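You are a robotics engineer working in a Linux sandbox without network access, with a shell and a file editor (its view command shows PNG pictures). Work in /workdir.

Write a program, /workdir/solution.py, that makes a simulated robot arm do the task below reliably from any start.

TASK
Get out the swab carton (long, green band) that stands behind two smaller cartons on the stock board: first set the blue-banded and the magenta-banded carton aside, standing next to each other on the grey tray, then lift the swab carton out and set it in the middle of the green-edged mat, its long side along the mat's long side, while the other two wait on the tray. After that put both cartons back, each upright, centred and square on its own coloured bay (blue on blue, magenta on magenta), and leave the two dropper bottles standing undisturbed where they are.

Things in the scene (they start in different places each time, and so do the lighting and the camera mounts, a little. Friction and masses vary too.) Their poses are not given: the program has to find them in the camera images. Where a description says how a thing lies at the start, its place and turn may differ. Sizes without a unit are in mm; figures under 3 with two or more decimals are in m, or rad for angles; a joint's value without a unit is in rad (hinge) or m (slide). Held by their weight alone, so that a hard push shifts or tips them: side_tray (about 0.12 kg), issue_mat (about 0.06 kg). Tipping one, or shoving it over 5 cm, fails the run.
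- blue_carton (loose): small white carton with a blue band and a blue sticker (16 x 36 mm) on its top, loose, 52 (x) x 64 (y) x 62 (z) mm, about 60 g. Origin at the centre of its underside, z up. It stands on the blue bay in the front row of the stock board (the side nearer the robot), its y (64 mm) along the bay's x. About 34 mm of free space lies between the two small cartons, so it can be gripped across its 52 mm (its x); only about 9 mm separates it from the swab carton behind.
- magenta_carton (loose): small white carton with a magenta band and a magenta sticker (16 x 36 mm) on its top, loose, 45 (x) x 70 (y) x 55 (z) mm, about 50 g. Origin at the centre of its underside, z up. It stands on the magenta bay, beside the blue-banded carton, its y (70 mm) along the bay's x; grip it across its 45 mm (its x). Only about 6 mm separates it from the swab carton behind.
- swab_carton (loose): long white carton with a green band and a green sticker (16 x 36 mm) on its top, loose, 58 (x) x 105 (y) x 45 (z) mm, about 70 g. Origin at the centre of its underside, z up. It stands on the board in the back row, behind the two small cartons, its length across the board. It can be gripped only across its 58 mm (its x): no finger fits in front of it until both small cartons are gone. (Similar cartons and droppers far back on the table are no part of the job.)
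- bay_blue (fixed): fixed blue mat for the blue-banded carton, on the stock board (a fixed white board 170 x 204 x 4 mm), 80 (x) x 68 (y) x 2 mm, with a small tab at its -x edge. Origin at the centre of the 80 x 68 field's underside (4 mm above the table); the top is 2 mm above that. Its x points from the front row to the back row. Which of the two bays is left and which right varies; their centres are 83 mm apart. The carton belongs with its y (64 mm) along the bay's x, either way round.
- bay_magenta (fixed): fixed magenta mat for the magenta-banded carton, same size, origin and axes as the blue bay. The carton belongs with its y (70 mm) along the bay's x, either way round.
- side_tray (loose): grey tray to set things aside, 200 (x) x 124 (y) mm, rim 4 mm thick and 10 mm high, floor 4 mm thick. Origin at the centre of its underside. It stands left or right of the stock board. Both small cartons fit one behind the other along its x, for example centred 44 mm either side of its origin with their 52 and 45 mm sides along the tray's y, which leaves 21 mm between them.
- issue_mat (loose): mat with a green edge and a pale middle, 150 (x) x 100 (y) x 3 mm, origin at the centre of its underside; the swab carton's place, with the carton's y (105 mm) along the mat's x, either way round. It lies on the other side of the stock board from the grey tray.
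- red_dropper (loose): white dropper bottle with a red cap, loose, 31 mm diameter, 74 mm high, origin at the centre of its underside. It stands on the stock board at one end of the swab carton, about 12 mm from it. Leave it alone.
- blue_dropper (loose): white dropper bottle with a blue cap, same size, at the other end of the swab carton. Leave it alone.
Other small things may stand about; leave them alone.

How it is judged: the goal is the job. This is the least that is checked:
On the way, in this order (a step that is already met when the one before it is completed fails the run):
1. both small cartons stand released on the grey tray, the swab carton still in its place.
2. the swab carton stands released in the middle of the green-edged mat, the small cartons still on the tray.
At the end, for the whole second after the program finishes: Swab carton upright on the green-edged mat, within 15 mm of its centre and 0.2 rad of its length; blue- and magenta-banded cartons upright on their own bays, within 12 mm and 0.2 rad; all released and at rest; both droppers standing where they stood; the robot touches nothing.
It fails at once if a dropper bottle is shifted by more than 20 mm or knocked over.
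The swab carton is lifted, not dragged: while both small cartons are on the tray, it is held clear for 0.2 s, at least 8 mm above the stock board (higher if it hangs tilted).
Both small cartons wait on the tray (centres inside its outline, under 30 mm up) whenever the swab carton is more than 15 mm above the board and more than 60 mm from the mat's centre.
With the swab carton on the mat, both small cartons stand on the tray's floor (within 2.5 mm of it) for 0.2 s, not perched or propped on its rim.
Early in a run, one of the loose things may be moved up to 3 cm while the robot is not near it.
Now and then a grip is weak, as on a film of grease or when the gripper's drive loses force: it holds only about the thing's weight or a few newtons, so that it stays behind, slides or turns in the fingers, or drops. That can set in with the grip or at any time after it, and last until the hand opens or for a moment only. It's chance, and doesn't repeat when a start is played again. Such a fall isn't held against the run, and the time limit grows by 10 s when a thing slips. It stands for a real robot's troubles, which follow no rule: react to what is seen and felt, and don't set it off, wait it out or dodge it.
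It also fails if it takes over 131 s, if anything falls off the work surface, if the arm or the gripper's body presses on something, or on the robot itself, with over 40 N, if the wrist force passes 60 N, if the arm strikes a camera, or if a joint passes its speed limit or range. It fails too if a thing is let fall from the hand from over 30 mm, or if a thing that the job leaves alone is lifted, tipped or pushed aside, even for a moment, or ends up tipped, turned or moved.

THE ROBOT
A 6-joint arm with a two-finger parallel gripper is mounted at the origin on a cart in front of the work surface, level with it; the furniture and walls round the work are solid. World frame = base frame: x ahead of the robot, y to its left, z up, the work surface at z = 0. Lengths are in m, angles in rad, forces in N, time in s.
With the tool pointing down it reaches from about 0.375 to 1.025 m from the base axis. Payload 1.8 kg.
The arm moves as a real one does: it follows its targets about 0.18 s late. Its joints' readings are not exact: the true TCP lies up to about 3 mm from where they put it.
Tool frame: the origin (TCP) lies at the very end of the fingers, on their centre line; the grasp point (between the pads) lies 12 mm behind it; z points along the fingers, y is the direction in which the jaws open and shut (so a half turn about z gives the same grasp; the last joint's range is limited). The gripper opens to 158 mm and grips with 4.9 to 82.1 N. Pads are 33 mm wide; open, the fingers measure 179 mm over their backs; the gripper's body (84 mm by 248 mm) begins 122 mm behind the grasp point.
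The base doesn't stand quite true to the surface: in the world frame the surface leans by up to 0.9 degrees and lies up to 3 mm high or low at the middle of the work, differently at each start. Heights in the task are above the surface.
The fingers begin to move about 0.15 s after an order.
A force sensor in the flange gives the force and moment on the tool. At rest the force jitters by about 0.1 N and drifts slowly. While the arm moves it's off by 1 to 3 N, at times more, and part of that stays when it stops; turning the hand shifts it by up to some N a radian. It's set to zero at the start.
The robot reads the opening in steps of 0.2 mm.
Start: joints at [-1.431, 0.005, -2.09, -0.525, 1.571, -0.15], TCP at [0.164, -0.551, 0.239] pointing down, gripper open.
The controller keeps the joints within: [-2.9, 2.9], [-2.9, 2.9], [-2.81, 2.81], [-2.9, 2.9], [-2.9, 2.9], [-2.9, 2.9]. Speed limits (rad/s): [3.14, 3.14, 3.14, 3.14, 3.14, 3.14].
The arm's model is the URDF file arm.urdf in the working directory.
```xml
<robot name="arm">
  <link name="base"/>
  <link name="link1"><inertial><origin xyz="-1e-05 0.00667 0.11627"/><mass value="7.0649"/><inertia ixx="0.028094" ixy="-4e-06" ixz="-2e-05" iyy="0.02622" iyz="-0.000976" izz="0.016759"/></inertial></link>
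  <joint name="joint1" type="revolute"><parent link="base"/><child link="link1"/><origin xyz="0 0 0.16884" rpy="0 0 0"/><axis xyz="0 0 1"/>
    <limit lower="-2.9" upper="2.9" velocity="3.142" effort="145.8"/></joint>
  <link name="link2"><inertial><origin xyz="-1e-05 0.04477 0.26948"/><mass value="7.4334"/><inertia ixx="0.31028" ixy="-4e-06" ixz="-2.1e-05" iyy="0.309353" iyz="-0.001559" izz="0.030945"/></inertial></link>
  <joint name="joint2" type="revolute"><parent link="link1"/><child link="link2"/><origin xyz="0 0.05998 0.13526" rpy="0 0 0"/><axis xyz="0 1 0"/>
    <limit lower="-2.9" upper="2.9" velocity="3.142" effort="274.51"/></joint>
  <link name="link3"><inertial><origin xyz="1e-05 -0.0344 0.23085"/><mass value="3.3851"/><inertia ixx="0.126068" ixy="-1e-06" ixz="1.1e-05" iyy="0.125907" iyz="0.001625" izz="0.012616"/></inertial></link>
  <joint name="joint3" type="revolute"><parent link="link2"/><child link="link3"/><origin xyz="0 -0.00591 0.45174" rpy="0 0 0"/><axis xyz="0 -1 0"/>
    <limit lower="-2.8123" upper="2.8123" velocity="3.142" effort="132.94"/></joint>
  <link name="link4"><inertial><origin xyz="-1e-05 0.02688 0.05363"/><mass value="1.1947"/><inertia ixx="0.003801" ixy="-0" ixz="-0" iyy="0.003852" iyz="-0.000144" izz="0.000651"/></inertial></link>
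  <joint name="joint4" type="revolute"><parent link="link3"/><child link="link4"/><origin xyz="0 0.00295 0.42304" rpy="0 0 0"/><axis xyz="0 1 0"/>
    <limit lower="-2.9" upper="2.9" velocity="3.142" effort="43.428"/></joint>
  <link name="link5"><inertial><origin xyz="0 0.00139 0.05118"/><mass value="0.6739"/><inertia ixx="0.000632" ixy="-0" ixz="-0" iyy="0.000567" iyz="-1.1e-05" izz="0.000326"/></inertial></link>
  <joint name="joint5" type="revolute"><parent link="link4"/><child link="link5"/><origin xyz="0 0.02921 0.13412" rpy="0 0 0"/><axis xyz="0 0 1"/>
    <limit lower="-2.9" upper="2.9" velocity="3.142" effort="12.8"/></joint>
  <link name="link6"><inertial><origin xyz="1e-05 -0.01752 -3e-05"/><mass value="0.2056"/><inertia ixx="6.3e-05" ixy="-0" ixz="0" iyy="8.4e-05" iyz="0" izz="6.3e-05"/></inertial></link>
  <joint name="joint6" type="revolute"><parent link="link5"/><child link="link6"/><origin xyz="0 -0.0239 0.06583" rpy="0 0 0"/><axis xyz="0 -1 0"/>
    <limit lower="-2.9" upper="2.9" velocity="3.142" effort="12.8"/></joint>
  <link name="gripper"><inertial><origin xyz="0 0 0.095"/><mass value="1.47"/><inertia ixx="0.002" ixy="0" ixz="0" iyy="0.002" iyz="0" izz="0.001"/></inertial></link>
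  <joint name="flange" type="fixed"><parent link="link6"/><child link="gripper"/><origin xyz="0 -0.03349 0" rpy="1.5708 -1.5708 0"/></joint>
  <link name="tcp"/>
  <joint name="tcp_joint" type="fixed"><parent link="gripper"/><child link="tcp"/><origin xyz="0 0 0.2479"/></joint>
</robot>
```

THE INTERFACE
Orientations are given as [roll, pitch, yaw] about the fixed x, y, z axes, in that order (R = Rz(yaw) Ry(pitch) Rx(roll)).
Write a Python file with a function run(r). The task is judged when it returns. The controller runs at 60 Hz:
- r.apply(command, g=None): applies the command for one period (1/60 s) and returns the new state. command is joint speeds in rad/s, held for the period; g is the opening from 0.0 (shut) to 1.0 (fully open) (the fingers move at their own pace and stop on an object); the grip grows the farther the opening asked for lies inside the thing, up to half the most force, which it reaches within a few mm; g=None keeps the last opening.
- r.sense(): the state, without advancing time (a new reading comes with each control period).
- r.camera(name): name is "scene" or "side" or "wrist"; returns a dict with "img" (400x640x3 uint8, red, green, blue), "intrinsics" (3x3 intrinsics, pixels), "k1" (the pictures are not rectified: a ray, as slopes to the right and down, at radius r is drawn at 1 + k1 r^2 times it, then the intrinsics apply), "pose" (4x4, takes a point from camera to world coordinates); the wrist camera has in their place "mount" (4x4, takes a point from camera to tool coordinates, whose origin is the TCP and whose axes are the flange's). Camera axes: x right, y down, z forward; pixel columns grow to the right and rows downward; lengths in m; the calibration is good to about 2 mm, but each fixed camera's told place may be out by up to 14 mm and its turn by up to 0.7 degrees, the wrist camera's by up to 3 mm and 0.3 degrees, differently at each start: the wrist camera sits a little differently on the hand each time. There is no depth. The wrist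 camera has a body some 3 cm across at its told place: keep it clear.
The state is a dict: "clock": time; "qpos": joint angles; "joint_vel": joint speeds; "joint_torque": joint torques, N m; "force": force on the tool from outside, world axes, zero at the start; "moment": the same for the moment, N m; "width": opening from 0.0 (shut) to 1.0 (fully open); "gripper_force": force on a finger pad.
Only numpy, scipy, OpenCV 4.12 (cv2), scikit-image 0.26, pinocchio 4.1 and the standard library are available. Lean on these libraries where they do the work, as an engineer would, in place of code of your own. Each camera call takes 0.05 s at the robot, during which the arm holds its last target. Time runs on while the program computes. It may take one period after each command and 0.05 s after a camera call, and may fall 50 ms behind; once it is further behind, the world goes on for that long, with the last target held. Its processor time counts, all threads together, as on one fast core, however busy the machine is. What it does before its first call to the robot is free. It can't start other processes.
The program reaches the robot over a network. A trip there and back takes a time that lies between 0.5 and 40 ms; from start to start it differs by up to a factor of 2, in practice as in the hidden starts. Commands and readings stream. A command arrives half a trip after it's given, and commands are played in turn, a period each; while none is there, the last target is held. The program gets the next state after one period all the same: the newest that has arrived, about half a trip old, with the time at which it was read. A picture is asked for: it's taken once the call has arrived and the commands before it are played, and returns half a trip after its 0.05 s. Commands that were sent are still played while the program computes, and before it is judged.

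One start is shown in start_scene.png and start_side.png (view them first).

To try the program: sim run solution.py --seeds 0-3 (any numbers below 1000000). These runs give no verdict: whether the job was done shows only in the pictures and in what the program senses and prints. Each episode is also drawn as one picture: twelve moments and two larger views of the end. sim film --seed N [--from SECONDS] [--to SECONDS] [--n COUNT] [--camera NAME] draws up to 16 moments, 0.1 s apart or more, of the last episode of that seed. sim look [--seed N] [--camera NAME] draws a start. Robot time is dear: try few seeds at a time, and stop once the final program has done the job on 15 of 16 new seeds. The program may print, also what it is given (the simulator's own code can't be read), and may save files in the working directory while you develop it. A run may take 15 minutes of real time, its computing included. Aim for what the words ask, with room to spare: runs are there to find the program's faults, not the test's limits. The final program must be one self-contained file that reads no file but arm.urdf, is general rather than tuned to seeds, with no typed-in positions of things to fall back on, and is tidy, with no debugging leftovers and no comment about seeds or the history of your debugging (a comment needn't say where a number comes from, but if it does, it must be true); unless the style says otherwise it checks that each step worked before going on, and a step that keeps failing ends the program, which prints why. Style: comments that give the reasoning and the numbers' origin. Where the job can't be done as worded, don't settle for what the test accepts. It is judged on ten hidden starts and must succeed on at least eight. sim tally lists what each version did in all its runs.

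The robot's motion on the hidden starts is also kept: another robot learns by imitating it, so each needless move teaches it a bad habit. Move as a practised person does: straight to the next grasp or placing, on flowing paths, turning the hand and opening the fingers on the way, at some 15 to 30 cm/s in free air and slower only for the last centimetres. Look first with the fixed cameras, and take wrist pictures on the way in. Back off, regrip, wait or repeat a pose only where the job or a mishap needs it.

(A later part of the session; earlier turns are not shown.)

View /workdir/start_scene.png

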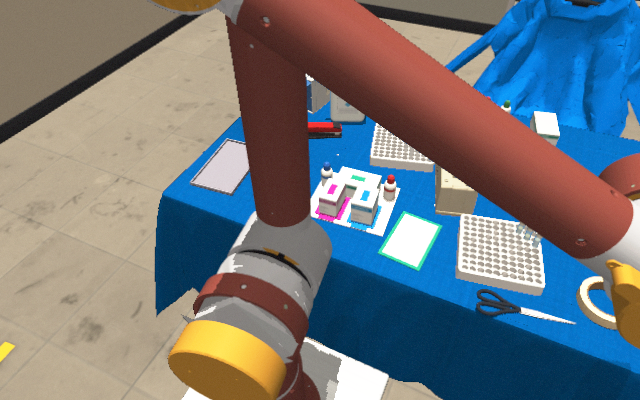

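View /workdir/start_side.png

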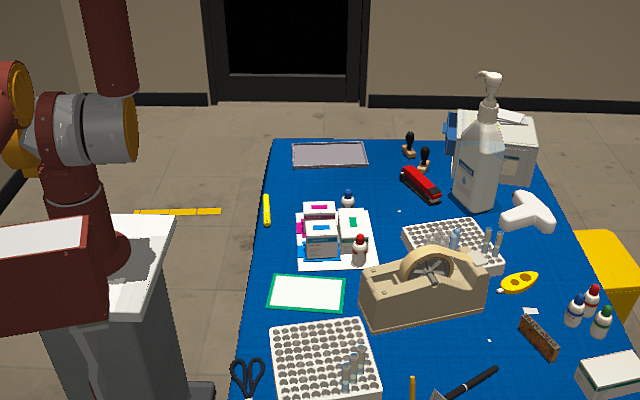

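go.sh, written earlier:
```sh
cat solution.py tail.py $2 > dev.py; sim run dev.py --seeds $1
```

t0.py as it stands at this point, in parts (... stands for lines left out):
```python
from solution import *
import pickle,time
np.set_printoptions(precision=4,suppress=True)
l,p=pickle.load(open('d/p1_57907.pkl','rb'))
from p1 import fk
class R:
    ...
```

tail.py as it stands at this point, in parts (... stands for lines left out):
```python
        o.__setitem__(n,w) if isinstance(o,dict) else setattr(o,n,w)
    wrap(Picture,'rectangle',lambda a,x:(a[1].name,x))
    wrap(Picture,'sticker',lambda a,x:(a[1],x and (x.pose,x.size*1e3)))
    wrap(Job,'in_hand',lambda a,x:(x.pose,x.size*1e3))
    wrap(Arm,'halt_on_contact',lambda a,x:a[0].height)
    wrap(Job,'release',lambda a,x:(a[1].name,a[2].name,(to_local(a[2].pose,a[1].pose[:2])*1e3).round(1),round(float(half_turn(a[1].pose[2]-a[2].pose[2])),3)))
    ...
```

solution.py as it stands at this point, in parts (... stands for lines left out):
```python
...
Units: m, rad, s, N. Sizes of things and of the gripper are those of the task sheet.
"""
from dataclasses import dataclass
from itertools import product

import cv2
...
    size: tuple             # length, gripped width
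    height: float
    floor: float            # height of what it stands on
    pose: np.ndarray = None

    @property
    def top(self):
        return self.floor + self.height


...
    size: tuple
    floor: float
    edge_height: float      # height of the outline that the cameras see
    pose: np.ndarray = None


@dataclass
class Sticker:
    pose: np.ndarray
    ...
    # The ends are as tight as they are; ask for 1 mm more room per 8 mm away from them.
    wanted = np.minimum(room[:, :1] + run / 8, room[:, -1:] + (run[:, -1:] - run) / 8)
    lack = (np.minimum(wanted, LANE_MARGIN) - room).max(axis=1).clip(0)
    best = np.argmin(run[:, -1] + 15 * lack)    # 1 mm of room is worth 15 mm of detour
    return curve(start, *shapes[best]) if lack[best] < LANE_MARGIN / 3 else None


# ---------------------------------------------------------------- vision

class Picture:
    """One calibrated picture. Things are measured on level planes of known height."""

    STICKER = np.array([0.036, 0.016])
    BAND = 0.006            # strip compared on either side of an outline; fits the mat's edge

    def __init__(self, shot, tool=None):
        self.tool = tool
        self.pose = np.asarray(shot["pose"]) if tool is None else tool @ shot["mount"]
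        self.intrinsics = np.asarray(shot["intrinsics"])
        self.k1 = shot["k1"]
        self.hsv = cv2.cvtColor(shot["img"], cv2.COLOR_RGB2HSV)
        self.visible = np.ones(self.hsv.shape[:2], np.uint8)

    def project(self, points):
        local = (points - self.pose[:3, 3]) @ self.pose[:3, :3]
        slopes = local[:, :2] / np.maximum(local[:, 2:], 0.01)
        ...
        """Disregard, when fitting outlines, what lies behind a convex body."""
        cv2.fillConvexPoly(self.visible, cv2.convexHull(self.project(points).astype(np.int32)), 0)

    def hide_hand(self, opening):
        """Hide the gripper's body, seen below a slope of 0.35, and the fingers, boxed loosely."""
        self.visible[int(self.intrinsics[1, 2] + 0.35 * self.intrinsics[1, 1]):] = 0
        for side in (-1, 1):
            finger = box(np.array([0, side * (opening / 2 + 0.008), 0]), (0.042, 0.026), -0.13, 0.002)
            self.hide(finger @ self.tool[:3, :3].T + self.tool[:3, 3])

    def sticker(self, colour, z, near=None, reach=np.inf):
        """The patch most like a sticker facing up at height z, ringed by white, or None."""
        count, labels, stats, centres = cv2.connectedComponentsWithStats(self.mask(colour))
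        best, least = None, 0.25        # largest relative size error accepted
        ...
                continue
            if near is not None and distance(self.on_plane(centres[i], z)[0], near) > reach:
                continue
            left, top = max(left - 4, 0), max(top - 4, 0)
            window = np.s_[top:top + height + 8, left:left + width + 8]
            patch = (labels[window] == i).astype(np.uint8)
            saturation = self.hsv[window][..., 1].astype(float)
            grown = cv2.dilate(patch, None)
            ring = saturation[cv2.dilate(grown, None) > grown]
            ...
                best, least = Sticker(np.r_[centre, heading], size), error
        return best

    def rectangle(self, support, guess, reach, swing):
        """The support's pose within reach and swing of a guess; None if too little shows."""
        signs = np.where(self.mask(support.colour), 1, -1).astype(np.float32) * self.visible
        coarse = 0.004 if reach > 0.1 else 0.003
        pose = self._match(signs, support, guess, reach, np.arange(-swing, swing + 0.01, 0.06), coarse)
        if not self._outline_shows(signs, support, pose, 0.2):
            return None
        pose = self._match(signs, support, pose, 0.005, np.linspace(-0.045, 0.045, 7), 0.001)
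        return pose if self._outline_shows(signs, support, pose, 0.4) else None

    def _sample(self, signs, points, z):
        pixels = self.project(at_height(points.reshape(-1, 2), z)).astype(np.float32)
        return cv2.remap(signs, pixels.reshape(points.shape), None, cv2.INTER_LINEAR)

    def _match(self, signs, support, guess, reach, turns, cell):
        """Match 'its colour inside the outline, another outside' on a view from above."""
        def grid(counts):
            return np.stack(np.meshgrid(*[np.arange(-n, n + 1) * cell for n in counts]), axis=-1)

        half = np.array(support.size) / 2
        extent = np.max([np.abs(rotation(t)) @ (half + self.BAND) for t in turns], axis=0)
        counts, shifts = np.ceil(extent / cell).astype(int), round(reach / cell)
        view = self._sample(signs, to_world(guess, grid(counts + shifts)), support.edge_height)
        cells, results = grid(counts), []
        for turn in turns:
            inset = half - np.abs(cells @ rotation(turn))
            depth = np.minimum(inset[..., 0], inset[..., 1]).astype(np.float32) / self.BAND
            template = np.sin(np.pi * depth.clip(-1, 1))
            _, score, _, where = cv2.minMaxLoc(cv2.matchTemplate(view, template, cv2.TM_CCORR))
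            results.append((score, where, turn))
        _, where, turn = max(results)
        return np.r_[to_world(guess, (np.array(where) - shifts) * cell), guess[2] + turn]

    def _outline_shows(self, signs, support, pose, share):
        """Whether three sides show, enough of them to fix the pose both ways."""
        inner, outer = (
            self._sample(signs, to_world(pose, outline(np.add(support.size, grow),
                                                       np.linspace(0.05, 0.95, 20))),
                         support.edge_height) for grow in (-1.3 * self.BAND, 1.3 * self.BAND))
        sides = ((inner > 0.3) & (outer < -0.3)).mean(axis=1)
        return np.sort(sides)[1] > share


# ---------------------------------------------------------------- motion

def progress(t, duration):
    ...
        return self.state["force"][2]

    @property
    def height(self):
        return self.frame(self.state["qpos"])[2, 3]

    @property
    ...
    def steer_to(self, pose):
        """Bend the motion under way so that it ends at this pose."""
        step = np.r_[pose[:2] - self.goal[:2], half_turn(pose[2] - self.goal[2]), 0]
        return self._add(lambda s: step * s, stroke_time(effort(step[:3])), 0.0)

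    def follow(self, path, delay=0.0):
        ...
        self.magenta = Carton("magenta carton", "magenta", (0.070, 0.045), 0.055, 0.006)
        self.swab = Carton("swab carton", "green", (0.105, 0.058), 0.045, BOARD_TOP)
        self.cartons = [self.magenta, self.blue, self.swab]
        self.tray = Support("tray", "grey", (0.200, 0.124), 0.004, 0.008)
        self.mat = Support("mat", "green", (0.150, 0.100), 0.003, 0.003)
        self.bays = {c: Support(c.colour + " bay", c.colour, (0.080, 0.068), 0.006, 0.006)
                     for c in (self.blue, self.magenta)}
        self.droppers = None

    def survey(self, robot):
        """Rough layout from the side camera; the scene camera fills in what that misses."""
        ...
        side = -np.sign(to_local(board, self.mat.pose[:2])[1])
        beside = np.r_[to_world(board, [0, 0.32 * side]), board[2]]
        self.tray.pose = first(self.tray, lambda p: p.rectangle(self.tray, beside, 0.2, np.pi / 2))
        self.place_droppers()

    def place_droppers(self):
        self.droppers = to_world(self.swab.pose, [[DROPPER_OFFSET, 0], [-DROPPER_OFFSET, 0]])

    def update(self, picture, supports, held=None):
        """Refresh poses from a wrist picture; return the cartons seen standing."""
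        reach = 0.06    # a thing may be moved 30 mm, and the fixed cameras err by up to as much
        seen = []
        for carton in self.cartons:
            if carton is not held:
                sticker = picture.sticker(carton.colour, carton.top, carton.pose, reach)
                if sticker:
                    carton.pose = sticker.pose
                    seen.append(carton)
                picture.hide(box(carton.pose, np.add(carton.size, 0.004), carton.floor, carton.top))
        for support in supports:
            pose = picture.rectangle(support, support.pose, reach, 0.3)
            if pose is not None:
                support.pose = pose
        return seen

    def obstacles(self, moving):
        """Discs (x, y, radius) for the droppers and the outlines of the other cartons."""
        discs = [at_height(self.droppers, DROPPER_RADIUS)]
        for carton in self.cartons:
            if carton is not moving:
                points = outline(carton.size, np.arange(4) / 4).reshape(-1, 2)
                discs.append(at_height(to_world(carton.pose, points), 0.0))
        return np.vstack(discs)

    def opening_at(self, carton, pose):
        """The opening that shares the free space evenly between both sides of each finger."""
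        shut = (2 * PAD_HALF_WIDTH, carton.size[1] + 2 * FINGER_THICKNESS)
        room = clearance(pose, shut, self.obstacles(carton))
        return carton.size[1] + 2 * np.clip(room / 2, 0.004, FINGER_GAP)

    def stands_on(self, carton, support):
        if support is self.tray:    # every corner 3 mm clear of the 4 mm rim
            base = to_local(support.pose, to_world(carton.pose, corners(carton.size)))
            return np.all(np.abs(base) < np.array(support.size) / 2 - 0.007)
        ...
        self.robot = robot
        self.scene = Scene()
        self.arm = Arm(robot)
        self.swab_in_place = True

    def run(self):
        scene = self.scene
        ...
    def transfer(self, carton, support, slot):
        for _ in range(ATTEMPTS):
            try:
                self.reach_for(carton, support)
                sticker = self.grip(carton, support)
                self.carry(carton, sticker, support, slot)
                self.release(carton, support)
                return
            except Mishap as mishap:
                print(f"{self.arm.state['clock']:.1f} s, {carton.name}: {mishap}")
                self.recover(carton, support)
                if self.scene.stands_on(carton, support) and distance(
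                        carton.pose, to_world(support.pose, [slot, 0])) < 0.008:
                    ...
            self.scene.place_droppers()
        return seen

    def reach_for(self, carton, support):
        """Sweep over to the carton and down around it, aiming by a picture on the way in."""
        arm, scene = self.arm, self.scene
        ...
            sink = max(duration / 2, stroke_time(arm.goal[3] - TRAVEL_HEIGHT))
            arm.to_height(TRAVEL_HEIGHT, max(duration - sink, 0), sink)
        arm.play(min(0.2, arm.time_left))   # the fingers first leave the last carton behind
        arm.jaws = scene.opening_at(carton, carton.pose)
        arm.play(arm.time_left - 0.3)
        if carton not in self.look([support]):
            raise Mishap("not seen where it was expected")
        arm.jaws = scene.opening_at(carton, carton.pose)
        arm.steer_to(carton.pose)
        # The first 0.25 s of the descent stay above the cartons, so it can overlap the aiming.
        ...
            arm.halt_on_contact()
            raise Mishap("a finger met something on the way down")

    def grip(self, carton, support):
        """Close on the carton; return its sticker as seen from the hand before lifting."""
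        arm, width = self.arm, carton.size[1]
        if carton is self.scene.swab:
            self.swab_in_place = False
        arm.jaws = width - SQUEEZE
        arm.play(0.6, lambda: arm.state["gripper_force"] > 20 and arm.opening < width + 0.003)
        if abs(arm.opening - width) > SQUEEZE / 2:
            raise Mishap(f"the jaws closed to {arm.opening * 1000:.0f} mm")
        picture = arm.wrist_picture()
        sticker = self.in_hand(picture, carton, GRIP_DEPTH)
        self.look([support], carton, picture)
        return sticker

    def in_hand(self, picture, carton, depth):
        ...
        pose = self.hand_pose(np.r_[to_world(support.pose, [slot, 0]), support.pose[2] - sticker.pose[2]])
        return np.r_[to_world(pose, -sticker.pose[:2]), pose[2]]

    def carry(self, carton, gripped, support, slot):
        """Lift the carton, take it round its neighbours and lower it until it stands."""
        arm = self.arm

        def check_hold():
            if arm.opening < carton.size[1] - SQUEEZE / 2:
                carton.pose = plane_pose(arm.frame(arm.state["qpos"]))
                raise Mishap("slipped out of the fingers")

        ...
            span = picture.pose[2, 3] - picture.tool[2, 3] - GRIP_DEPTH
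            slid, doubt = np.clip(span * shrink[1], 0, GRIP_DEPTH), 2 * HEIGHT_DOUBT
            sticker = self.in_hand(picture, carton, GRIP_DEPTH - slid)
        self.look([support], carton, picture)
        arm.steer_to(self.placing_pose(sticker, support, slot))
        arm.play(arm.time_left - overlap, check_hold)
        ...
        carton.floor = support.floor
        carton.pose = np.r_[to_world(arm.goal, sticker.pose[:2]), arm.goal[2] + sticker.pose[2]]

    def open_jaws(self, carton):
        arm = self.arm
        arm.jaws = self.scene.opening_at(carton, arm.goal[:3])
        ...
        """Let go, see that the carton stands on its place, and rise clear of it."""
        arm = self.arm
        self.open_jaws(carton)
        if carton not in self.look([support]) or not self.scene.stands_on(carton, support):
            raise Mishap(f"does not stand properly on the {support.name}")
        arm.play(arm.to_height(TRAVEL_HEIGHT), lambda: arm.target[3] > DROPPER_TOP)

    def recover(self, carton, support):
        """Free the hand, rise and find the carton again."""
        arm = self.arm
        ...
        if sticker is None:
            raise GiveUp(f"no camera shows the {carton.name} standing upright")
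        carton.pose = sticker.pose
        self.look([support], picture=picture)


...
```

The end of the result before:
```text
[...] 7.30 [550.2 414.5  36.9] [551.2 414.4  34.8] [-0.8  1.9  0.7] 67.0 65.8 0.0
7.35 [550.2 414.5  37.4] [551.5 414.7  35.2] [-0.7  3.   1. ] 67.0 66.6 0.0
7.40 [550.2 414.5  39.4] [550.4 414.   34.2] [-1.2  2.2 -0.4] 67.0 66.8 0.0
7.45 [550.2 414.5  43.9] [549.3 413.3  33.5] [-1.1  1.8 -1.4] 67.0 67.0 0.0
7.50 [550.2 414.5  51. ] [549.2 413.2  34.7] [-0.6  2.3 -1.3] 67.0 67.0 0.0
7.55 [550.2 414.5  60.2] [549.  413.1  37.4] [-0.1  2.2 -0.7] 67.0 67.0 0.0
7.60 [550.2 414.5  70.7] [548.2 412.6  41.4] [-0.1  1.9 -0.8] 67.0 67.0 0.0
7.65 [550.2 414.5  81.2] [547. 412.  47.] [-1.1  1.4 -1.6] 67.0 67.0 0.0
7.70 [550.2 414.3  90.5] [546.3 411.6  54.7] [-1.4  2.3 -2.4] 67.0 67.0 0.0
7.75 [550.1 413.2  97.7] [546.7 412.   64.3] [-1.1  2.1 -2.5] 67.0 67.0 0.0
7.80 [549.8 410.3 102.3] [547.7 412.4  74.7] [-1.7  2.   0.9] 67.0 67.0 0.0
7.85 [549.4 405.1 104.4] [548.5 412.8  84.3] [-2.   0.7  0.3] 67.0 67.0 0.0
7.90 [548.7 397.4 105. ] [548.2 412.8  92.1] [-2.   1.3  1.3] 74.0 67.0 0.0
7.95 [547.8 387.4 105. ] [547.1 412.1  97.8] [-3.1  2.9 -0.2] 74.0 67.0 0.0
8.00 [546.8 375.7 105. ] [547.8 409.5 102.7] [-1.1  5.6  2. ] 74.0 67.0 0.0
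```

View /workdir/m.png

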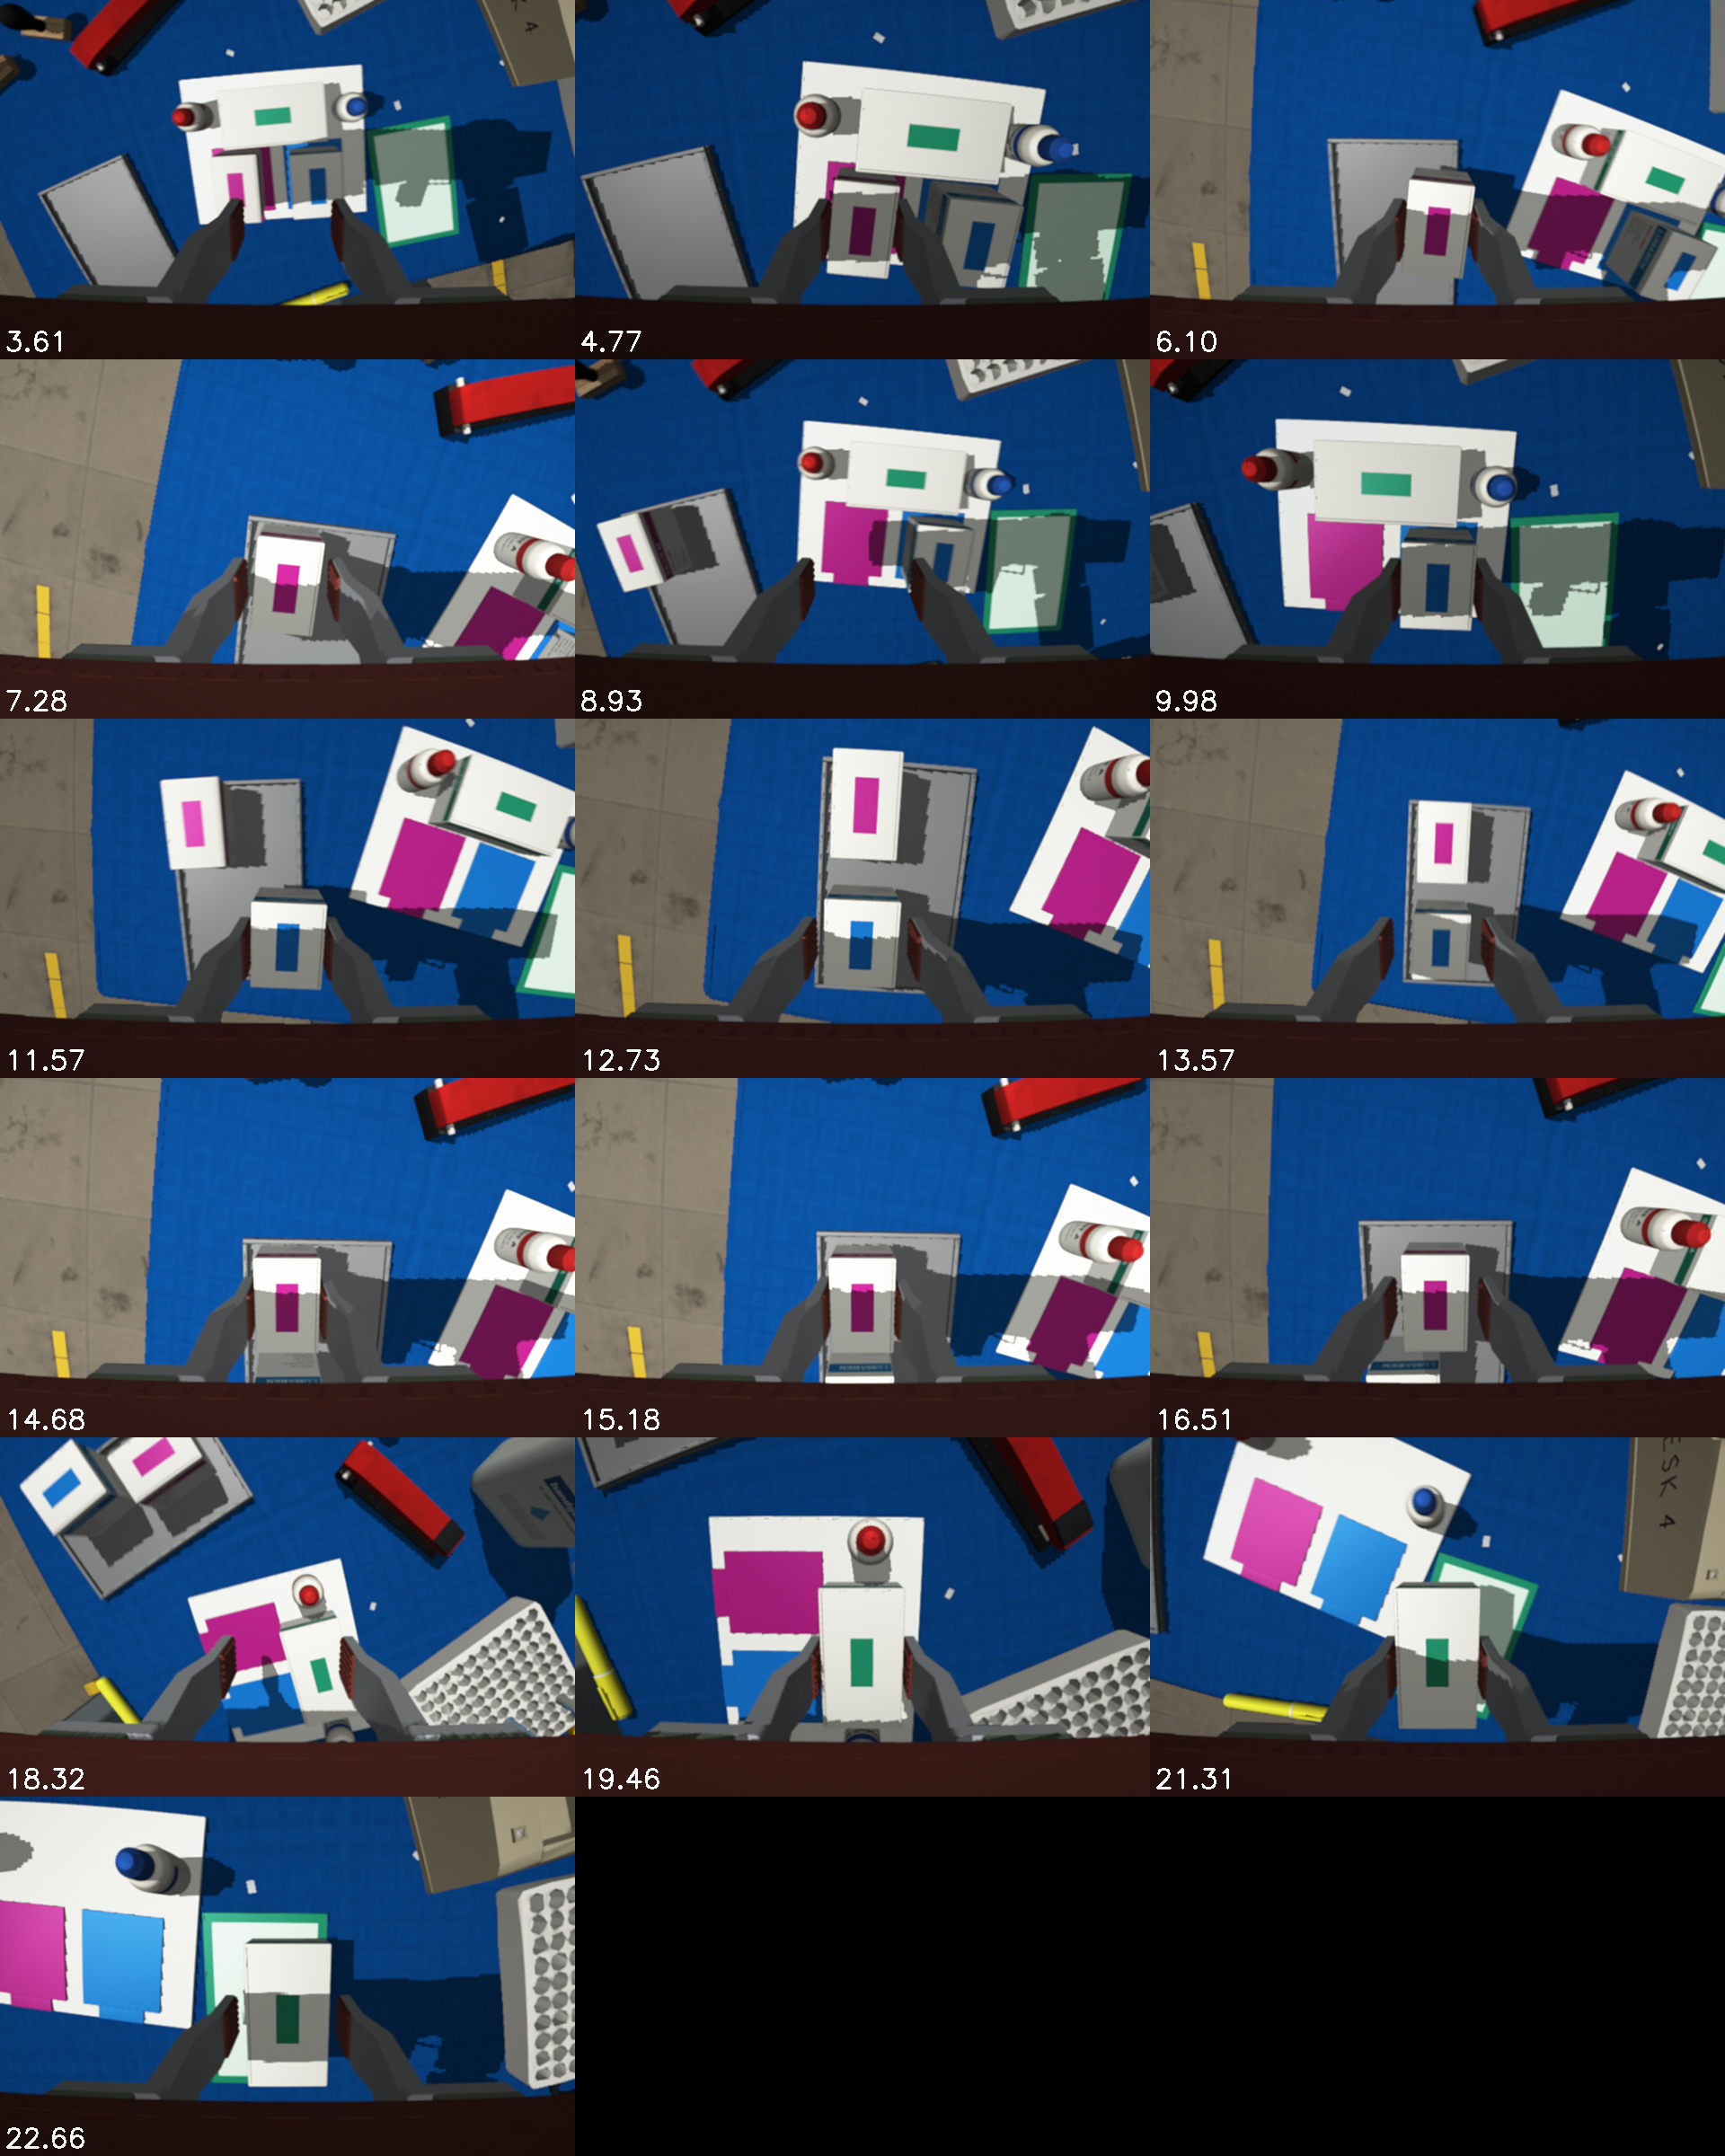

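```bash
cd /workdir; cat > ed.py <<'E'
s=open('solution.py').read()
def rep(a,b):
    global s
    assert s.count(a)==1,(s.count(a),a);s=s.replace(a,b)
def span(a,b,c):
    global s
    assert s.count(a)==1,a
    i=s.index(a);j=s.index(b,i);s=s[:i]+c+s[j:]
def save():open('solution.py','w').write(s)
E
python3 - <<'E'
from ed import *
span('    def rectangle(','# ---------------------------------------------------------------- motion','''    def rectangle(self, support, guess, reach, swing):
        """The support's pose within reach and swing of a guess; None if too little shows."""
        signs = (self.mask(support.colour).astype(np.float32) / 127.5 - 1) * self.visible
        cell = 0.004 if reach > 0.1 else 0.003
        counts, templates = outline_templates(support.size, swing, cell)
        shifts = round(reach / cell)
        view = self._sample(signs, to_world(guess, grid(counts + shifts, cell)), support)
        matches = []
        for turn, template in templates:
            _, score, _, where = cv2.minMaxLoc(cv2.matchTemplate(view, template, cv2.TM_CCORR))
            matches.append((score, where, turn))
        _, where, turn = max(matches)
        pose = np.r_[to_world(guess, (np.array(where) - shifts) * cell), guess[2] + turn]
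        return self._fit_edges(signs, support, pose)

    def _sample(self, signs, points, support):
        """+1 where the points have the support's colour, -1 where not, 0 where unseen."""
        pixels = self.project(at_height(points.reshape(-1, 2), support.edge_height))
        return cv2.remap(signs, pixels.astype(np.float32).reshape(points.shape), None, cv2.INTER_LINEAR)

    def _fit_edges(self, signs, support, pose):
        """Refine a pose by least squares on where 10 mm probes cross the outline."""
        points = outline(support.size, np.linspace(0.06, 0.94, 25)).reshape(-1, 2)
        normals = np.repeat([[0, 1], [-1, 0], [0, -1], [1, 0]], 25, axis=0)
        probes = points[:, None] + normals[:, None] * np.linspace(-0.005, 0.005, 21)[:, None]
        jacobian = np.c_[normals, points[:, 0] * normals[:, 1] - points[:, 1] * normals[:, 0]]
        for tolerance in (0.005, 0.003, 0.002):
            profiles = self._sample(signs, to_world(pose, probes), support)
            offsets = profiles.mean(axis=1) * 0.005
            in_view = (profiles != 0).sum(axis=1) >= 20
            on_edge = (in_view & (profiles[:, 0] > 0) & (profiles[:, -1] < 0)
                       & (np.abs(offsets) < tolerance))
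            # Part of a long side and part of an end are needed to fix the pose both ways.
            if on_edge.sum() < 20 or np.abs(normals[on_edge]).sum(axis=0).min() < 6:
                return None
            step = np.linalg.lstsq(jacobian[on_edge], offsets[on_edge], rcond=None)[0]
            pose = np.r_[to_world(pose, step[:2]), pose[2] + step[2]]
        return pose if on_edge.sum() > 0.55 * in_view.sum() else None


''')
rep('''class Picture:
''','''def grid(counts, cell):
    return np.stack(np.meshgrid(*[np.arange(-n, n + 1) * cell for n in counts]), axis=-1)


@lru_cache(maxsize=None)
def outline_templates(size, swing, cell):
    """A rectangle from above at several turns: positive just inside it, negative just outside."""
    half, band = np.array(size) / 2, 0.006      # the band fits within the mat's green edge
    turns = np.arange(-swing, swing + 0.01, 0.06)
    extent = np.max([np.abs(rotation(turn)) @ (half + band) for turn in turns], axis=0)
    counts = np.ceil(extent / cell).astype(int)
    cells, templates = grid(counts, cell), []
    for turn in turns:
        inset = half - np.abs(cells @ rotation(turn))
        depth = np.minimum(inset[..., 0], inset[..., 1]).astype(np.float32) / band
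        templates.append((turn, np.sin(np.pi * depth.clip(-1, 1))))
    return counts, templates


class Picture:
''')
rep("from itertools","from functools import lru_cache\nfrom itertools")
span("    BAND = 0.006","\n    def __init__(self, shot","")
rep('''        self.visible = np.ones(self.hsv.shape[:2], np.uint8)
''','''        self.visible = np.ones(self.hsv.shape[:2], np.uint8)
        self.beside_hand = self.visible.copy()
''')
span('    def hide_hand','    def sticker(','''    def hide_hand(self, opening):
        """Hide the gripper's body, seen below a slope of 0.35, and the fingers, boxed loosely."""
        self.visible[int(self.intrinsics[1, 2] + 0.35 * self.intrinsics[1, 1]):] = 0
        for side in (-1, 1):
            finger = box(np.array([0, side * (opening / 2 + 0.007), 0]), (0.040, 0.020), -0.13, 0.002)
            self.hide(finger @ self.tool[:3, :3].T + self.tool[:3, 3])
        self.beside_hand = self.visible.copy()

''')
rep('''            left, top = max(left - 4, 0), max(top - 4, 0)
''','''            left, top = left - 4, top - 4
''')
rep('''            saturation = self.hsv[window]''','''            if patch.shape != (height + 8, width + 8) or np.any(patch > self.beside_hand[window]):
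                continue                # cut off by the picture's border or by the hand
            saturation = self.hsv[window]''')
rep('''    pose: np.ndarray = None


@dataclass
class Sticker''','''    loose: bool
    pose: np.ndarray = None
    sighted: bool = False   # whether a wrist picture vouches for the pose


@dataclass
class Sticker''')
rep("0.004, 0.008)","0.004, 0.008, loose=True)");rep("0.003, 0.003)","0.003, 0.003, loose=True)");rep("0.006, 0.006)\n","0.006, 0.006, loose=False)\n")
rep("        self.droppers = None\n","        self.supports = [self.tray, self.mat, *self.bays.values()]\n        self.droppers = None\n        self.aligned = False\n")
span("        self.place_droppers()\n\n    def place","    def obstacles",'''        self.droppers = to_world(self.swab.pose, [[DROPPER_OFFSET, 0], [-DROPPER_OFFSET, 0]])

    def align(self, shift):
        """Take the fixed camera's error, common to the whole rough layout, out of it."""
        self.droppers += shift
        for thing in self.cartons + self.supports:
            thing.pose[:2] += shift
        self.aligned = True

    def update(self, picture, held=None):
        """Refresh poses from a wrist picture; return the things it shows."""
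        reach = 0.06    # a thing may be moved 30 mm, and the fixed cameras err by up to as much
        stickers = {c: picture.sticker(c.colour, c.top, c.pose, reach)
                    for c in self.cartons if c is not held}
        seen = [c for c in stickers if stickers[c]]
        if seen and not self.aligned:   # the median disregards a carton that has been moved
            self.align(np.median([stickers[c].pose[:2] - c.pose[:2] for c in seen], axis=0))
        for carton, sticker in stickers.items():
            if sticker:
                carton.pose = sticker.pose
            picture.hide(box(carton.pose, np.add(carton.size, 0.004), carton.floor, carton.top))
        for dropper in self.droppers:
            picture.hide(box(np.r_[dropper, 0], [2 * DROPPER_RADIUS] * 2, BOARD_TOP, DROPPER_TOP))
        for support in self.supports:
            settled = support.sighted and not support.loose
            pose = picture.rectangle(support, support.pose, *((0.009, 0.06) if settled else (reach, 0.3)))
            if pose is not None:
                support.pose, support.sighted = pose, True
                seen.append(support)
        return seen

''')
rep('''        if support is self.tray:  ''','''        if not support.sighted:
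            return False
        if support is self.tray:  ''')
rep("discs = [at_height(self.droppers, DROPPER_RADIUS)]","# The droppers' places are inferred from the swab carton's, hence 3 mm extra.\n        discs = [at_height(self.droppers, DROPPER_RADIUS + 0.003)]")
rep("15 * lack)    # 1 mm of room is worth 15 mm","25 * lack)    # 1 mm of room is worth 25 mm")
rep("        self.swab_in_place = True\n","")
span("    def look(","    def reach_for",'''    def look(self):
        return self.scene.update(self.arm.wrist_picture())

''')
rep("self.reach_for(carton, support)","self.reach_for(carton)");rep("reach_for(self, carton, support)","reach_for(self, carton)")
rep("self.grip(carton, support)","self.grip(carton)");rep("grip(self, carton, support)","grip(self, carton)")
span("        arm.play(arm.time_left - 0.3)\n","        arm.jaws = scene.opening_at(carton, carton.pose)\n        arm.steer",'''        if not scene.aligned:               # correct the rough layout while there is way to go
            arm.play(arm.time_left - 0.7)
            self.look()
            arm.steer_to(carton.pose)
        # Within 20 mm, the sticker shows between the fingers. A moved carton may be
        # behind one of them; it comes into view as the hand arrives, or as the jaws widen.
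        arm.play(arm.time_left + 0.1, lambda: distance(arm.pose, carton.pose) < 0.02)
        if carton not in self.look():
            arm.jaws += 0.05
            arm.play(0.4)
            if carton not in self.look():
                raise Mishap("not seen where it was expected")
''')
rep('''        if carton is self.scene.swab:
            self.swab_in_place = False
''','')
rep('''        self.look([support], carton, picture)
        return''','''        self.scene.update(picture, carton)
        return''')
rep("carton.pose = plane_pose(arm.frame(arm.state[\"qpos\"]))","carton.pose = arm.pose")
rep('''    @property
    def height(self):''','''    @property
    def pose(self):
        return plane_pose(self.frame(self.state["qpos"]))

    @property
    def height(self):''')
rep("return self._add(lambda s: step * s, stroke_time(effort(step[:3])), 0.0)","return self._add(lambda s: step * s, max(stroke_time(effort(step[:3])), self.time_left), 0.0)")
span("    def carry(","    def open_jaws",'''    def check_hold(self, carton):
        if self.arm.opening < carton.size[1] - SQUEEZE / 2:
            carton.pose = self.arm.pose
            raise Mishap("slipped out of the fingers")

    def carry(self, carton, gripped, support, slot):
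        """Lift the carton, take it round its neighbours and lower it until it stands."""
        arm = self.arm
        start, goal = arm.goal[:3], self.placing_pose(gripped, support, slot)
        path, underside = low_lane(start, goal, carton.size, self.scene.obstacles(carton)), CARRY_HEIGHT
        if path is None:        # no way round: go over the top
            path, underside = direct_path(start, goal), TRAVEL_HEIGHT
        overlap = 0.2           # a stroke covers about 10 mm or less in its first or last 0.2 s
        arm.follow(path, arm.to_height(underside + carton.height - GRIP_DEPTH) - overlap)
        if support.loose:       # it may have been moved since it was last seen
            support.sighted = False
        for lead in (0.35, 0.1):
            arm.play(arm.time_left - lead, lambda: self.check_hold(carton))
            picture = arm.wrist_picture()
            sticker, slid = self.measure_slip(picture, carton, gripped)
            self.scene.update(picture, carton)
            arm.steer_to(self.placing_pose(sticker, support, slot))
            if support.sighted:
                break
        arm.play(arm.time_left - overlap, lambda: self.check_hold(carton))
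        self.set_down(carton, support, slid)
        carton.floor = support.floor
        carton.pose = np.r_[to_world(arm.goal, sticker.pose[:2]), arm.goal[2] + sticker.pose[2]]

    def measure_slip(self, picture, carton, gripped):
        """The sticker in the hand now, and how much lower the carton may hang than when gripped.

        A carton that has slid down is farther from the camera, so its sticker looks
        narrower; one that has tilted between the pads shows a changed sticker length.
        """
        sticker = self.in_hand(picture, carton, GRIP_DEPTH)
        shrink = gripped.size / sticker.size - 1
        if np.abs(shrink).max() < 0.025:    # changing light alone makes about 1 %
            return sticker, 0.0
        span = picture.pose[2, 3] - picture.tool[2, 3] - GRIP_DEPTH
        slid = np.clip(span * shrink[1], 0, GRIP_DEPTH)
        return self.in_hand(picture, carton, GRIP_DEPTH - slid), slid + HEIGHT_DOUBT

    def set_down(self, carton, support, slid):
        """A quick stroke to just above the likely contact flows into a slow one until it is felt."""
        arm = self.arm
        contact = support.floor + carton.height - GRIP_DEPTH
        lowest = contact - 1.5 * HEIGHT_DOUBT
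        creep = min(contact + slid + HEIGHT_DOUBT + 0.003, arm.goal[3]) - lowest
        quick = arm.to_height(lowest + creep)
        arm.to_height(lowest, quick - 0.3, creep / TOUCH_SPEED + RAMP)
        forces = [arm.lift_force]

        def touching(threshold):
            self.check_hold(carton)
            forces.append(arm.lift_force)
            return forces[-1] - np.median(forces) > threshold

        if (arm.play(quick, lambda: touching(BUMP_FORCE))
                or arm.play(arm.time_left + 0.2, lambda: touching(TOUCH_FORCE))):
            arm.halt_on_contact()

''')
rep("self.look([support]) or","self.look() or")
rep("        self.look([support], picture=picture)","        self.scene.update(picture)")
rep("self.recover(carton, support)","self.recover(carton)");rep("recover(self, carton, support)","recover(self, carton)")
save()
E
cat > t1.py <<'E'
from solution import *
import pickle
l,p=pickle.load(open('d/p1_57907.pkl','rb'))
np.set_printoptions(precision=3,suppress=True,linewidth=200)
for f in ['start_side.png']+[f'pics/look_{i}.png' for i in range(8,16)]:
    class R:
        def camera(s,n):return dict(p[0],img=cv2.imread(f)[...,::-1].copy())
    S=Scene()
    try:S.survey(R());print(*[c.pose for c in S.cartons],S.tray.pose,S.mat.pose)
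    except GiveUp as e:print(f,e)
E
python3 t1.py
sed -i "s/    wrap(Job,'in_hand'/    wrap(Scene,'update',lambda a,x:[t.name for t in x])\n&/" tail.py
sh go.sh 0-3; for f in $(ls -tr d/*.txt|tail -4); do echo $f; grep -E 'update|release|in_hand|lane|halt' $f; done
```

```text
start_side.png neither fixed camera shows the tray
pics/look_8.png neither fixed camera shows the mat
pics/look_9.png neither fixed camera shows the tray
pics/look_10.png neither fixed camera shows the tray
pics/look_11.png neither fixed camera shows the tray
pics/look_12.png neither fixed camera shows the tray
pics/look_13.png neither fixed camera shows the tray
pics/look_14.png neither fixed camera shows the tray
pics/look_15.png neither fixed camera shows the mat
seed 0: ran (45.6 s, 0.64 s of it while the program computed)
  peaks (forces smoothed over 0.04 s; joint_speed as a share of its limit): {'wrist_N': 17.14, 'joint_speed': 0.46}
  printed:
    10.6 s, blue carton: not seen where it was expected
    31.0 s, blue carton: does not stand properly on the blue bay
    35.1 s, blue carton: does not stand properly on the blue bay
    39.2 s, blue carton: does not stand properly on the blue bay
    43.2 s, blue carton: does not stand properly on the blue bay
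    Stopped: 4 tries did not get the blue carton onto the blue bay.
    d/r_2169598
seed 1: ran (33.21 s, 0.43 s of it while the program computed)
  peaks (forces smoothed over 0.04 s; joint_speed as a share of its limit): {'wrist_N': 20.6, 'joint_speed': 0.44}
  printed:
    Done: the swab carton is on the mat and both small cartons are on their bays.
    d/r_2169392
seed 2: ran (1.52 s, 0.12 s of it while the program computed)
  peaks (forces smoothed over 0.04 s; joint_speed as a share of its limit): {'wrist_N': 0.28, 'joint_speed': 0.0}
  printed:
    Stopped: neither fixed camera shows the tray.
    d/r_2169053
seed 3: ran (38.01 s, 0.5 s of it while the program computed)
  peaks (forces smoothed over 0.04 s; joint_speed as a share of its limit): {'wrist_N': 16.0, 'joint_speed': 0.4}
  printed:
    5.1 s, blue carton: slipped out of the fingers
    Done: the swab carton is on the mat and both small cartons are on their bays.
    d/r_2169491
seed 0 drawn, picture: /workdir/pics/film_8_0.png
seed 1 drawn, picture: /workdir/pics/film_8_1.png
seed 3 drawn, picture: /workdir/pics/film_8_3.png
4 run
d/r_2169053.txt
d/r_2169392.txt
3.04 update ['magenta carton', 'blue carton', 'swab carton', 'tray', 'mat', 'magenta bay'] 47ms
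3.74 update ['blue carton', 'swab carton', 'tray', 'mat'] 36ms
4.78 in_hand (([-0.0013,  0.0013,  0.0066]), ([35.4795, 15.3255])) 4ms
4.78 update ['magenta carton', 'swab carton', 'tray'] 32ms
4.87 low_lane [ 8. 13. 21. 20. 21. 24. 31. 40. 51. 62.] 60ms
6.00 in_hand (([-0.0012,  0.0013,  0.0064]), ([35.4805, 15.3156])) 3ms
6.00 update ['magenta carton', 'swab carton', 'tray'] 36ms
7.07 halt_on_contact 0.04030419256067452 0ms
7.38 update ['blue carton', 'swab carton', 'tray', 'blue bay'] 35ms
7.73 release ('blue carton', 'tray', ([-46.4,  -1.3]), -0.019) 82ms
9.07 update ['magenta carton', 'blue carton', 'swab carton', 'tray', 'mat'] 38ms
10.15 in_hand (([-0.0008,  0.0013,  0.0068]), ([35.3426, 15.2963])) 3ms
10.15 update ['swab carton', 'tray', 'mat'] 42ms
10.25 low_lane [ 7. 16. 20. 23. 26. 33. 35. 29. 21. 22.] 60ms
11.58 in_hand (([-0.0008,  0.0013,  0.0095]), ([35.3033, 15.2592])) 4ms
11.58 update ['blue carton', 'swab carton', 'tray', 'magenta bay'] 39ms
12.62 halt_on_contact 0.03459080294530792 0ms
12.93 update ['magenta carton', 'blue carton', 'tray', 'magenta bay'] 36ms
13.30 release ('magenta carton', 'tray', ([45.8, -1.2]), -0.014) 73ms
14.93 update ['swab carton', 'magenta bay'] 33ms
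16.07 in_hand (([0.0004, 0.0015, 0.0063]), ([34.6651, 15.0018])) 3ms
16.07 update ['magenta bay'] 31ms
16.14 low_lane [  9.  16.  46.  65.  75.  81.  88. 100. 116. 136.] 41ms
18.16 in_hand (([0.0003, 0.0015, 0.0097]), ([34.6537, 14.9618])) 3ms
18.16 update ['mat', 'magenta bay'] 31ms
19.14 halt_on_contact 0.02457754464301304 0ms
19.46 update ['swab carton', 'mat', 'magenta bay'] 37ms
19.88 release ('swab carton', 'mat', ([-0.8,  0.2]), -0.005) 90ms
22.04 update ['magenta carton', 'blue carton', 'tray', 'blue bay', 'magenta bay'] 37ms
23.14 in_hand (([-0.0007,  0.0013,  0.0055]), ([35.4823, 15.3286])) 3ms
23.14 update ['blue carton', 'tray', 'blue bay', 'magenta bay'] 36ms
23.20 low_lane [26. 26. 26. 36. 25. 20. 17. 23. 41. 34.] 41ms
24.58 in_hand (([-0.0005,  0.0013,  0.0051]), ([35.6575, 15.3477])) 3ms
24.58 update ['blue carton', 'tray', 'mat', 'magenta bay'] 33ms
25.62 halt_on_contact 0.03556056733513824 0ms
25.93 update ['magenta carton', 'tray', 'mat', 'blue bay'] 37ms
26.30 release ('magenta carton', 'magenta bay', ([-2.5,  0.2]), -0.006) 80ms
27.70 update ['magenta carton', 'blue carton', 'tray', 'blue bay'] 39ms
28.77 in_hand (([-0.0005,  0.0013,  0.0011]), ([35.1663, 15.137 ])) 3ms
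28.77 update ['tray'] 26ms
28.82 low_lane [79. 57. 38. 24. 18. 18. 22. 24. 24. 21.] 42ms
29.99 in_hand (([-0.0003,  0.0013,  0.0011]), ([35.2708, 15.1992])) 4ms
29.99 update ['magenta carton', 'tray', 'blue bay'] 37ms
30.98 halt_on_contact 0.04393751506841337 0ms
31.29 update ['blue carton', 'tray'] 43ms
31.62 release ('blue carton', 'blue bay', ([-1.8, -0.6]), -0.002) 80ms
d/r_2169491.txt
2.77 update ['magenta carton', 'blue carton', 'swab carton', 'mat'] 37ms
3.45 update ['blue carton', 'swab carton', 'tray', 'mat', 'magenta bay'] 34ms
4.49 in_hand (([-0.0009, -0.0008, -0.0021]), ([34.6199, 15.1033])) 4ms
4.49 update ['magenta carton', 'swab carton', 'tray', 'mat'] 36ms
4.58 low_lane [  9.  13.  20.  28.  41.  60.  82. 107. 132. 158.] 52ms
6.16 update ['magenta carton', 'swab carton', 'mat', 'blue bay'] 35ms
6.71 update ['blue carton', 'swab carton', 'tray', 'mat'] 36ms
7.79 in_hand (([-0.    , -0.0008, -0.0031]), ([34.6007, 15.0866])) 3ms
7.79 update ['magenta carton', 'swab carton', 'tray', 'mat'] 30ms
7.86 low_lane [ 13.  17.  23.  31.  43.  61.  83. 107. 132. 158.] 46ms
9.21 in_hand (([ 0.    , -0.0007,  0.0019]), ([34.5437, 15.0725])) 4ms
9.21 update ['magenta carton', 'swab carton', 'tray', 'blue bay', 'magenta bay'] 37ms
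10.21 halt_on_contact 0.04271202075515779 0ms
10.53 update ['blue carton', 'tray', 'blue bay'] 37ms
10.86 release ('blue carton', 'tray', ([-45.6,  -0.1]), -0.006) 75ms
12.53 update ['magenta carton', 'swab carton', 'tray', 'mat'] 40ms
13.61 in_hand (([-0.0006, -0.0008, -0.0005]), ([34.4544, 14.9861])) 4ms
13.61 update ['swab carton', 'mat'] 33ms
13.68 low_lane [ 4. 13. 22. 31. 41. 60. 81. 61. 32. 25.] 44ms
15.32 in_hand (([-0.0006, -0.0008,  0.0008]), ([34.4424, 14.9633])) 4ms
15.32 update ['blue carton', 'swab carton', 'tray', 'blue bay', 'magenta bay'] 42ms
16.30 halt_on_contact 0.03476893003496051 0ms
16.62 update ['magenta carton', 'blue carton', 'tray', 'blue bay'] 37ms
16.99 release ('magenta carton', 'tray', ([47. ,  0.6]), -0.005) 80ms
18.93 update ['swab carton', 'blue bay'] 39ms
20.06 in_hand (([ 0.0008, -0.0005,  0.0046]), ([34.7855, 14.9255])) 3ms
20.06 update ['blue bay', 'magenta bay'] 30ms
20.12 low_lane [ 8.  8. 27. 46. 48. 35. 23. 34. 41. 45.] 48ms
21.98 in_hand (([ 0.0009, -0.0006,  0.0022]), ([34.7348, 14.9554])) 3ms
21.98 update ['mat', 'blue bay', 'magenta bay'] 29ms
23.07 halt_on_contact 0.021291627618515052 0ms
23.39 update ['swab carton', 'mat', 'blue bay', 'magenta bay'] 32ms
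23.81 release ('swab carton', 'mat', ([-0.8, -1. ]), -0.006) 73ms
25.96 update ['magenta carton', 'blue carton', 'tray', 'blue bay', 'magenta bay'] 40ms
27.06 in_hand (([-0.0008, -0.0008, -0.0036]), ([34.6857, 15.05  ])) 3ms
27.06 update ['blue carton', 'tray', 'blue bay'] 29ms
27.12 low_lane [26. 24. 58. 77. 56. 47. 43. 39. 44. 41.] 41ms
28.77 in_hand (([-0.0006, -0.0008, -0.0033]), ([34.7741, 15.0658])) 4ms
28.77 update ['swab carton', 'tray', 'mat', 'blue bay', 'magenta bay'] 36ms
29.80 halt_on_contact 0.03535737503372699 0ms
30.12 update ['magenta carton', 'swab carton', 'mat', 'blue bay'] 33ms
30.48 release ('magenta carton', 'magenta bay', ([-2.8, -0.2]), 0.005) 66ms
32.18 update ['blue carton', 'tray', 'blue bay', 'magenta bay'] 38ms
33.26 in_hand (([-0.0003, -0.0007, -0.0027]), ([34.9545, 15.1915])) 4ms
33.26 update ['tray', 'blue bay'] 38ms
33.33 low_lane [188. 164. 139. 114.  88.  64.  40.  23.  18.  18.] 42ms
34.71 in_hand (([-0.0002, -0.0007, -0.0031]), ([35.0519, 15.2059])) 3ms
34.71 update ['magenta carton', 'tray', 'mat', 'blue bay'] 32ms
35.77 halt_on_contact 0.04150513834842556 0ms
36.09 update ['blue carton', 'swab carton', 'tray', 'mat'] 43ms
36.42 release ('blue carton', 'blue bay', ([-3. , -0.5]), 0.005) 81ms
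d/r_2169598.txt
3.28 update ['magenta carton', 'swab carton', 'tray', 'mat'] 39ms
3.97 update ['magenta carton', 'swab carton', 'mat'] 36ms
5.03 in_hand (([-0.0006, -0.0015, -0.0013]), ([35.7196, 15.4078])) 4ms
5.03 update ['swab carton', 'tray'] 38ms
5.12 low_lane [  9.  14.  23.  25.  33.  49.  70.  93. 115. 137.] 50ms
6.43 in_hand (([-0.0005, -0.0015, -0.0039]), ([35.7085, 15.3988])) 4ms
6.43 update ['swab carton', 'tray'] 35ms
7.38 halt_on_contact 0.03603478174684016 0ms
7.70 update ['magenta carton', 'tray'] 41ms
8.07 release ('magenta carton', 'tray', ([46. ,  4.1]), -0.002) 89ms
10.12 update ['swab carton'] 40ms
10.57 update ['swab carton'] 34ms
11.24 update ['blue carton', 'swab carton'] 35ms
12.64 update ['blue carton', 'swab carton', 'tray', 'mat'] 38ms
13.69 in_hand (([-0.0018, -0.0015, -0.0041]), ([35.9217, 15.5498])) 3ms
13.69 update ['swab carton', 'mat'] 31ms
13.76 low_lane [10. 20. 27. 33. 48. 58. 64. 45. 33. 31.] 51ms
15.28 in_hand (([-0.0018, -0.0015, -0.0027]), ([35.9053, 15.5439])) 4ms
15.28 update ['magenta carton', 'swab carton', 'tray'] 35ms
16.23 halt_on_contact 0.043378479732068764 0ms
16.54 update ['magenta carton', 'blue carton', 'tray'] 37ms
16.88 release ('blue carton', 'tray', ([-45.8,   4. ]), -0.007) 74ms
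18.65 update ['swab carton', 'tray'] 38ms
19.78 in_hand (([ 0.0013, -0.0013,  0.0061]), ([35.5174, 15.1839])) 3ms
19.78 update [] 35ms
19.86 low_lane [  3.  18.  48.  62.  61.  40.  27.  52.  81. 124.] 56ms
22.23 in_hand (([ 0.0012, -0.0013,  0.0062]), ([35.4411, 15.2349])) 4ms
22.23 update ['mat'] 36ms
23.32 halt_on_contact 0.021269954483986775 0ms
23.64 update ['swab carton', 'mat'] 38ms
24.06 release ('swab carton', 'mat', ([ 1.9, -0.7]), -0.0) 86ms
26.51 update ['magenta carton', 'blue carton', 'tray'] 34ms
27.57 in_hand (([-0.0009, -0.0015,  0.002 ]), ([36.3953, 15.7398])) 5ms
27.57 update ['magenta carton', 'tray'] 34ms
27.62 low_lane [ 25.  23.  31.  55.  22.   4.   3.  12.  19. -18.] 40ms
29.38 in_hand (([-0.0008, -0.0016, -0.0017]), ([36.2947, 15.7795])) 4ms
29.38 update ['tray', 'mat'] 31ms
29.68 in_hand (([-0.0007, -0.0016, -0.0004]), ([36.3796, 15.7971])) 5ms
29.68 update ['tray', 'mat'] 36ms
30.78 halt_on_contact 0.03947558427419767 0ms
31.03 update ['blue carton'] 33ms
32.03 update ['blue carton', 'tray'] 36ms
32.30 update ['blue carton', 'tray'] 38ms
33.30 in_hand (([-0.001 , -0.0019, -0.0017]), ([35.323 , 15.4593])) 3ms
33.30 update [] 30ms
33.35 low_lane [-35. -35. -36. -36. -37. -37. -37. -37. -38. -38.] 38ms
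33.64 in_hand (([-0.0011, -0.0019, -0.0031]), ([35.2745, 15.429 ])) 5ms
33.64 update [] 29ms
33.94 in_hand (([-0.001 , -0.002 , -0.0014]), ([35.2792, 15.45  ])) 3ms
33.94 update [] 31ms
34.89 halt_on_contact 0.0433040995055487 0ms
35.12 update ['blue carton'] 32ms
36.11 update ['blue carton', 'tray'] 31ms
36.38 update ['blue carton', 'tray'] 39ms
37.36 in_hand (([-0.0013, -0.0018,  0.0006]), ([35.4807, 15.4303])) 4ms
37.36 update [] 28ms
37.41 low_lane [-37. -37. -37. -37. -37. -37. -37. -38. -38. -38.] 36ms
37.70 in_hand (([-0.0012, -0.0018, -0.0006]), ([35.4942, 15.4311])) 5ms
37.70 update [] 29ms
38.00 in_hand (([-0.0012, -0.0019, -0.0019]), ([35.4587, 15.4309])) 3ms
38.00 update [] 29ms
38.93 halt_on_contact 0.04350996950716879 0ms
39.17 update ['blue carton'] 37ms
40.15 update ['blue carton', 'tray'] 40ms
40.42 update ['blue carton', 'tray'] 39ms
41.40 in_hand (([-0.001 , -0.0019,  0.0014]), ([35.2365, 15.4149])) 4ms
41.40 update [] 36ms
41.47 low_lane [-35. -35. -35. -36. -36. -36. -37. -37. -37. -38.] 44ms
41.76 in_hand (([-0.001 , -0.0019, -0.0005]), ([35.246 , 15.4237])) 3ms
41.76 update [] 33ms
42.06 in_hand (([-0.0009, -0.002 , -0.0022]), ([35.2211, 15.4237])) 4ms
42.06 update [] 35ms
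42.98 halt_on_contact 0.043796395204309224 0ms
43.21 update ['blue carton'] 56ms
44.19 update ['blue carton', 'tray'] 35ms
```

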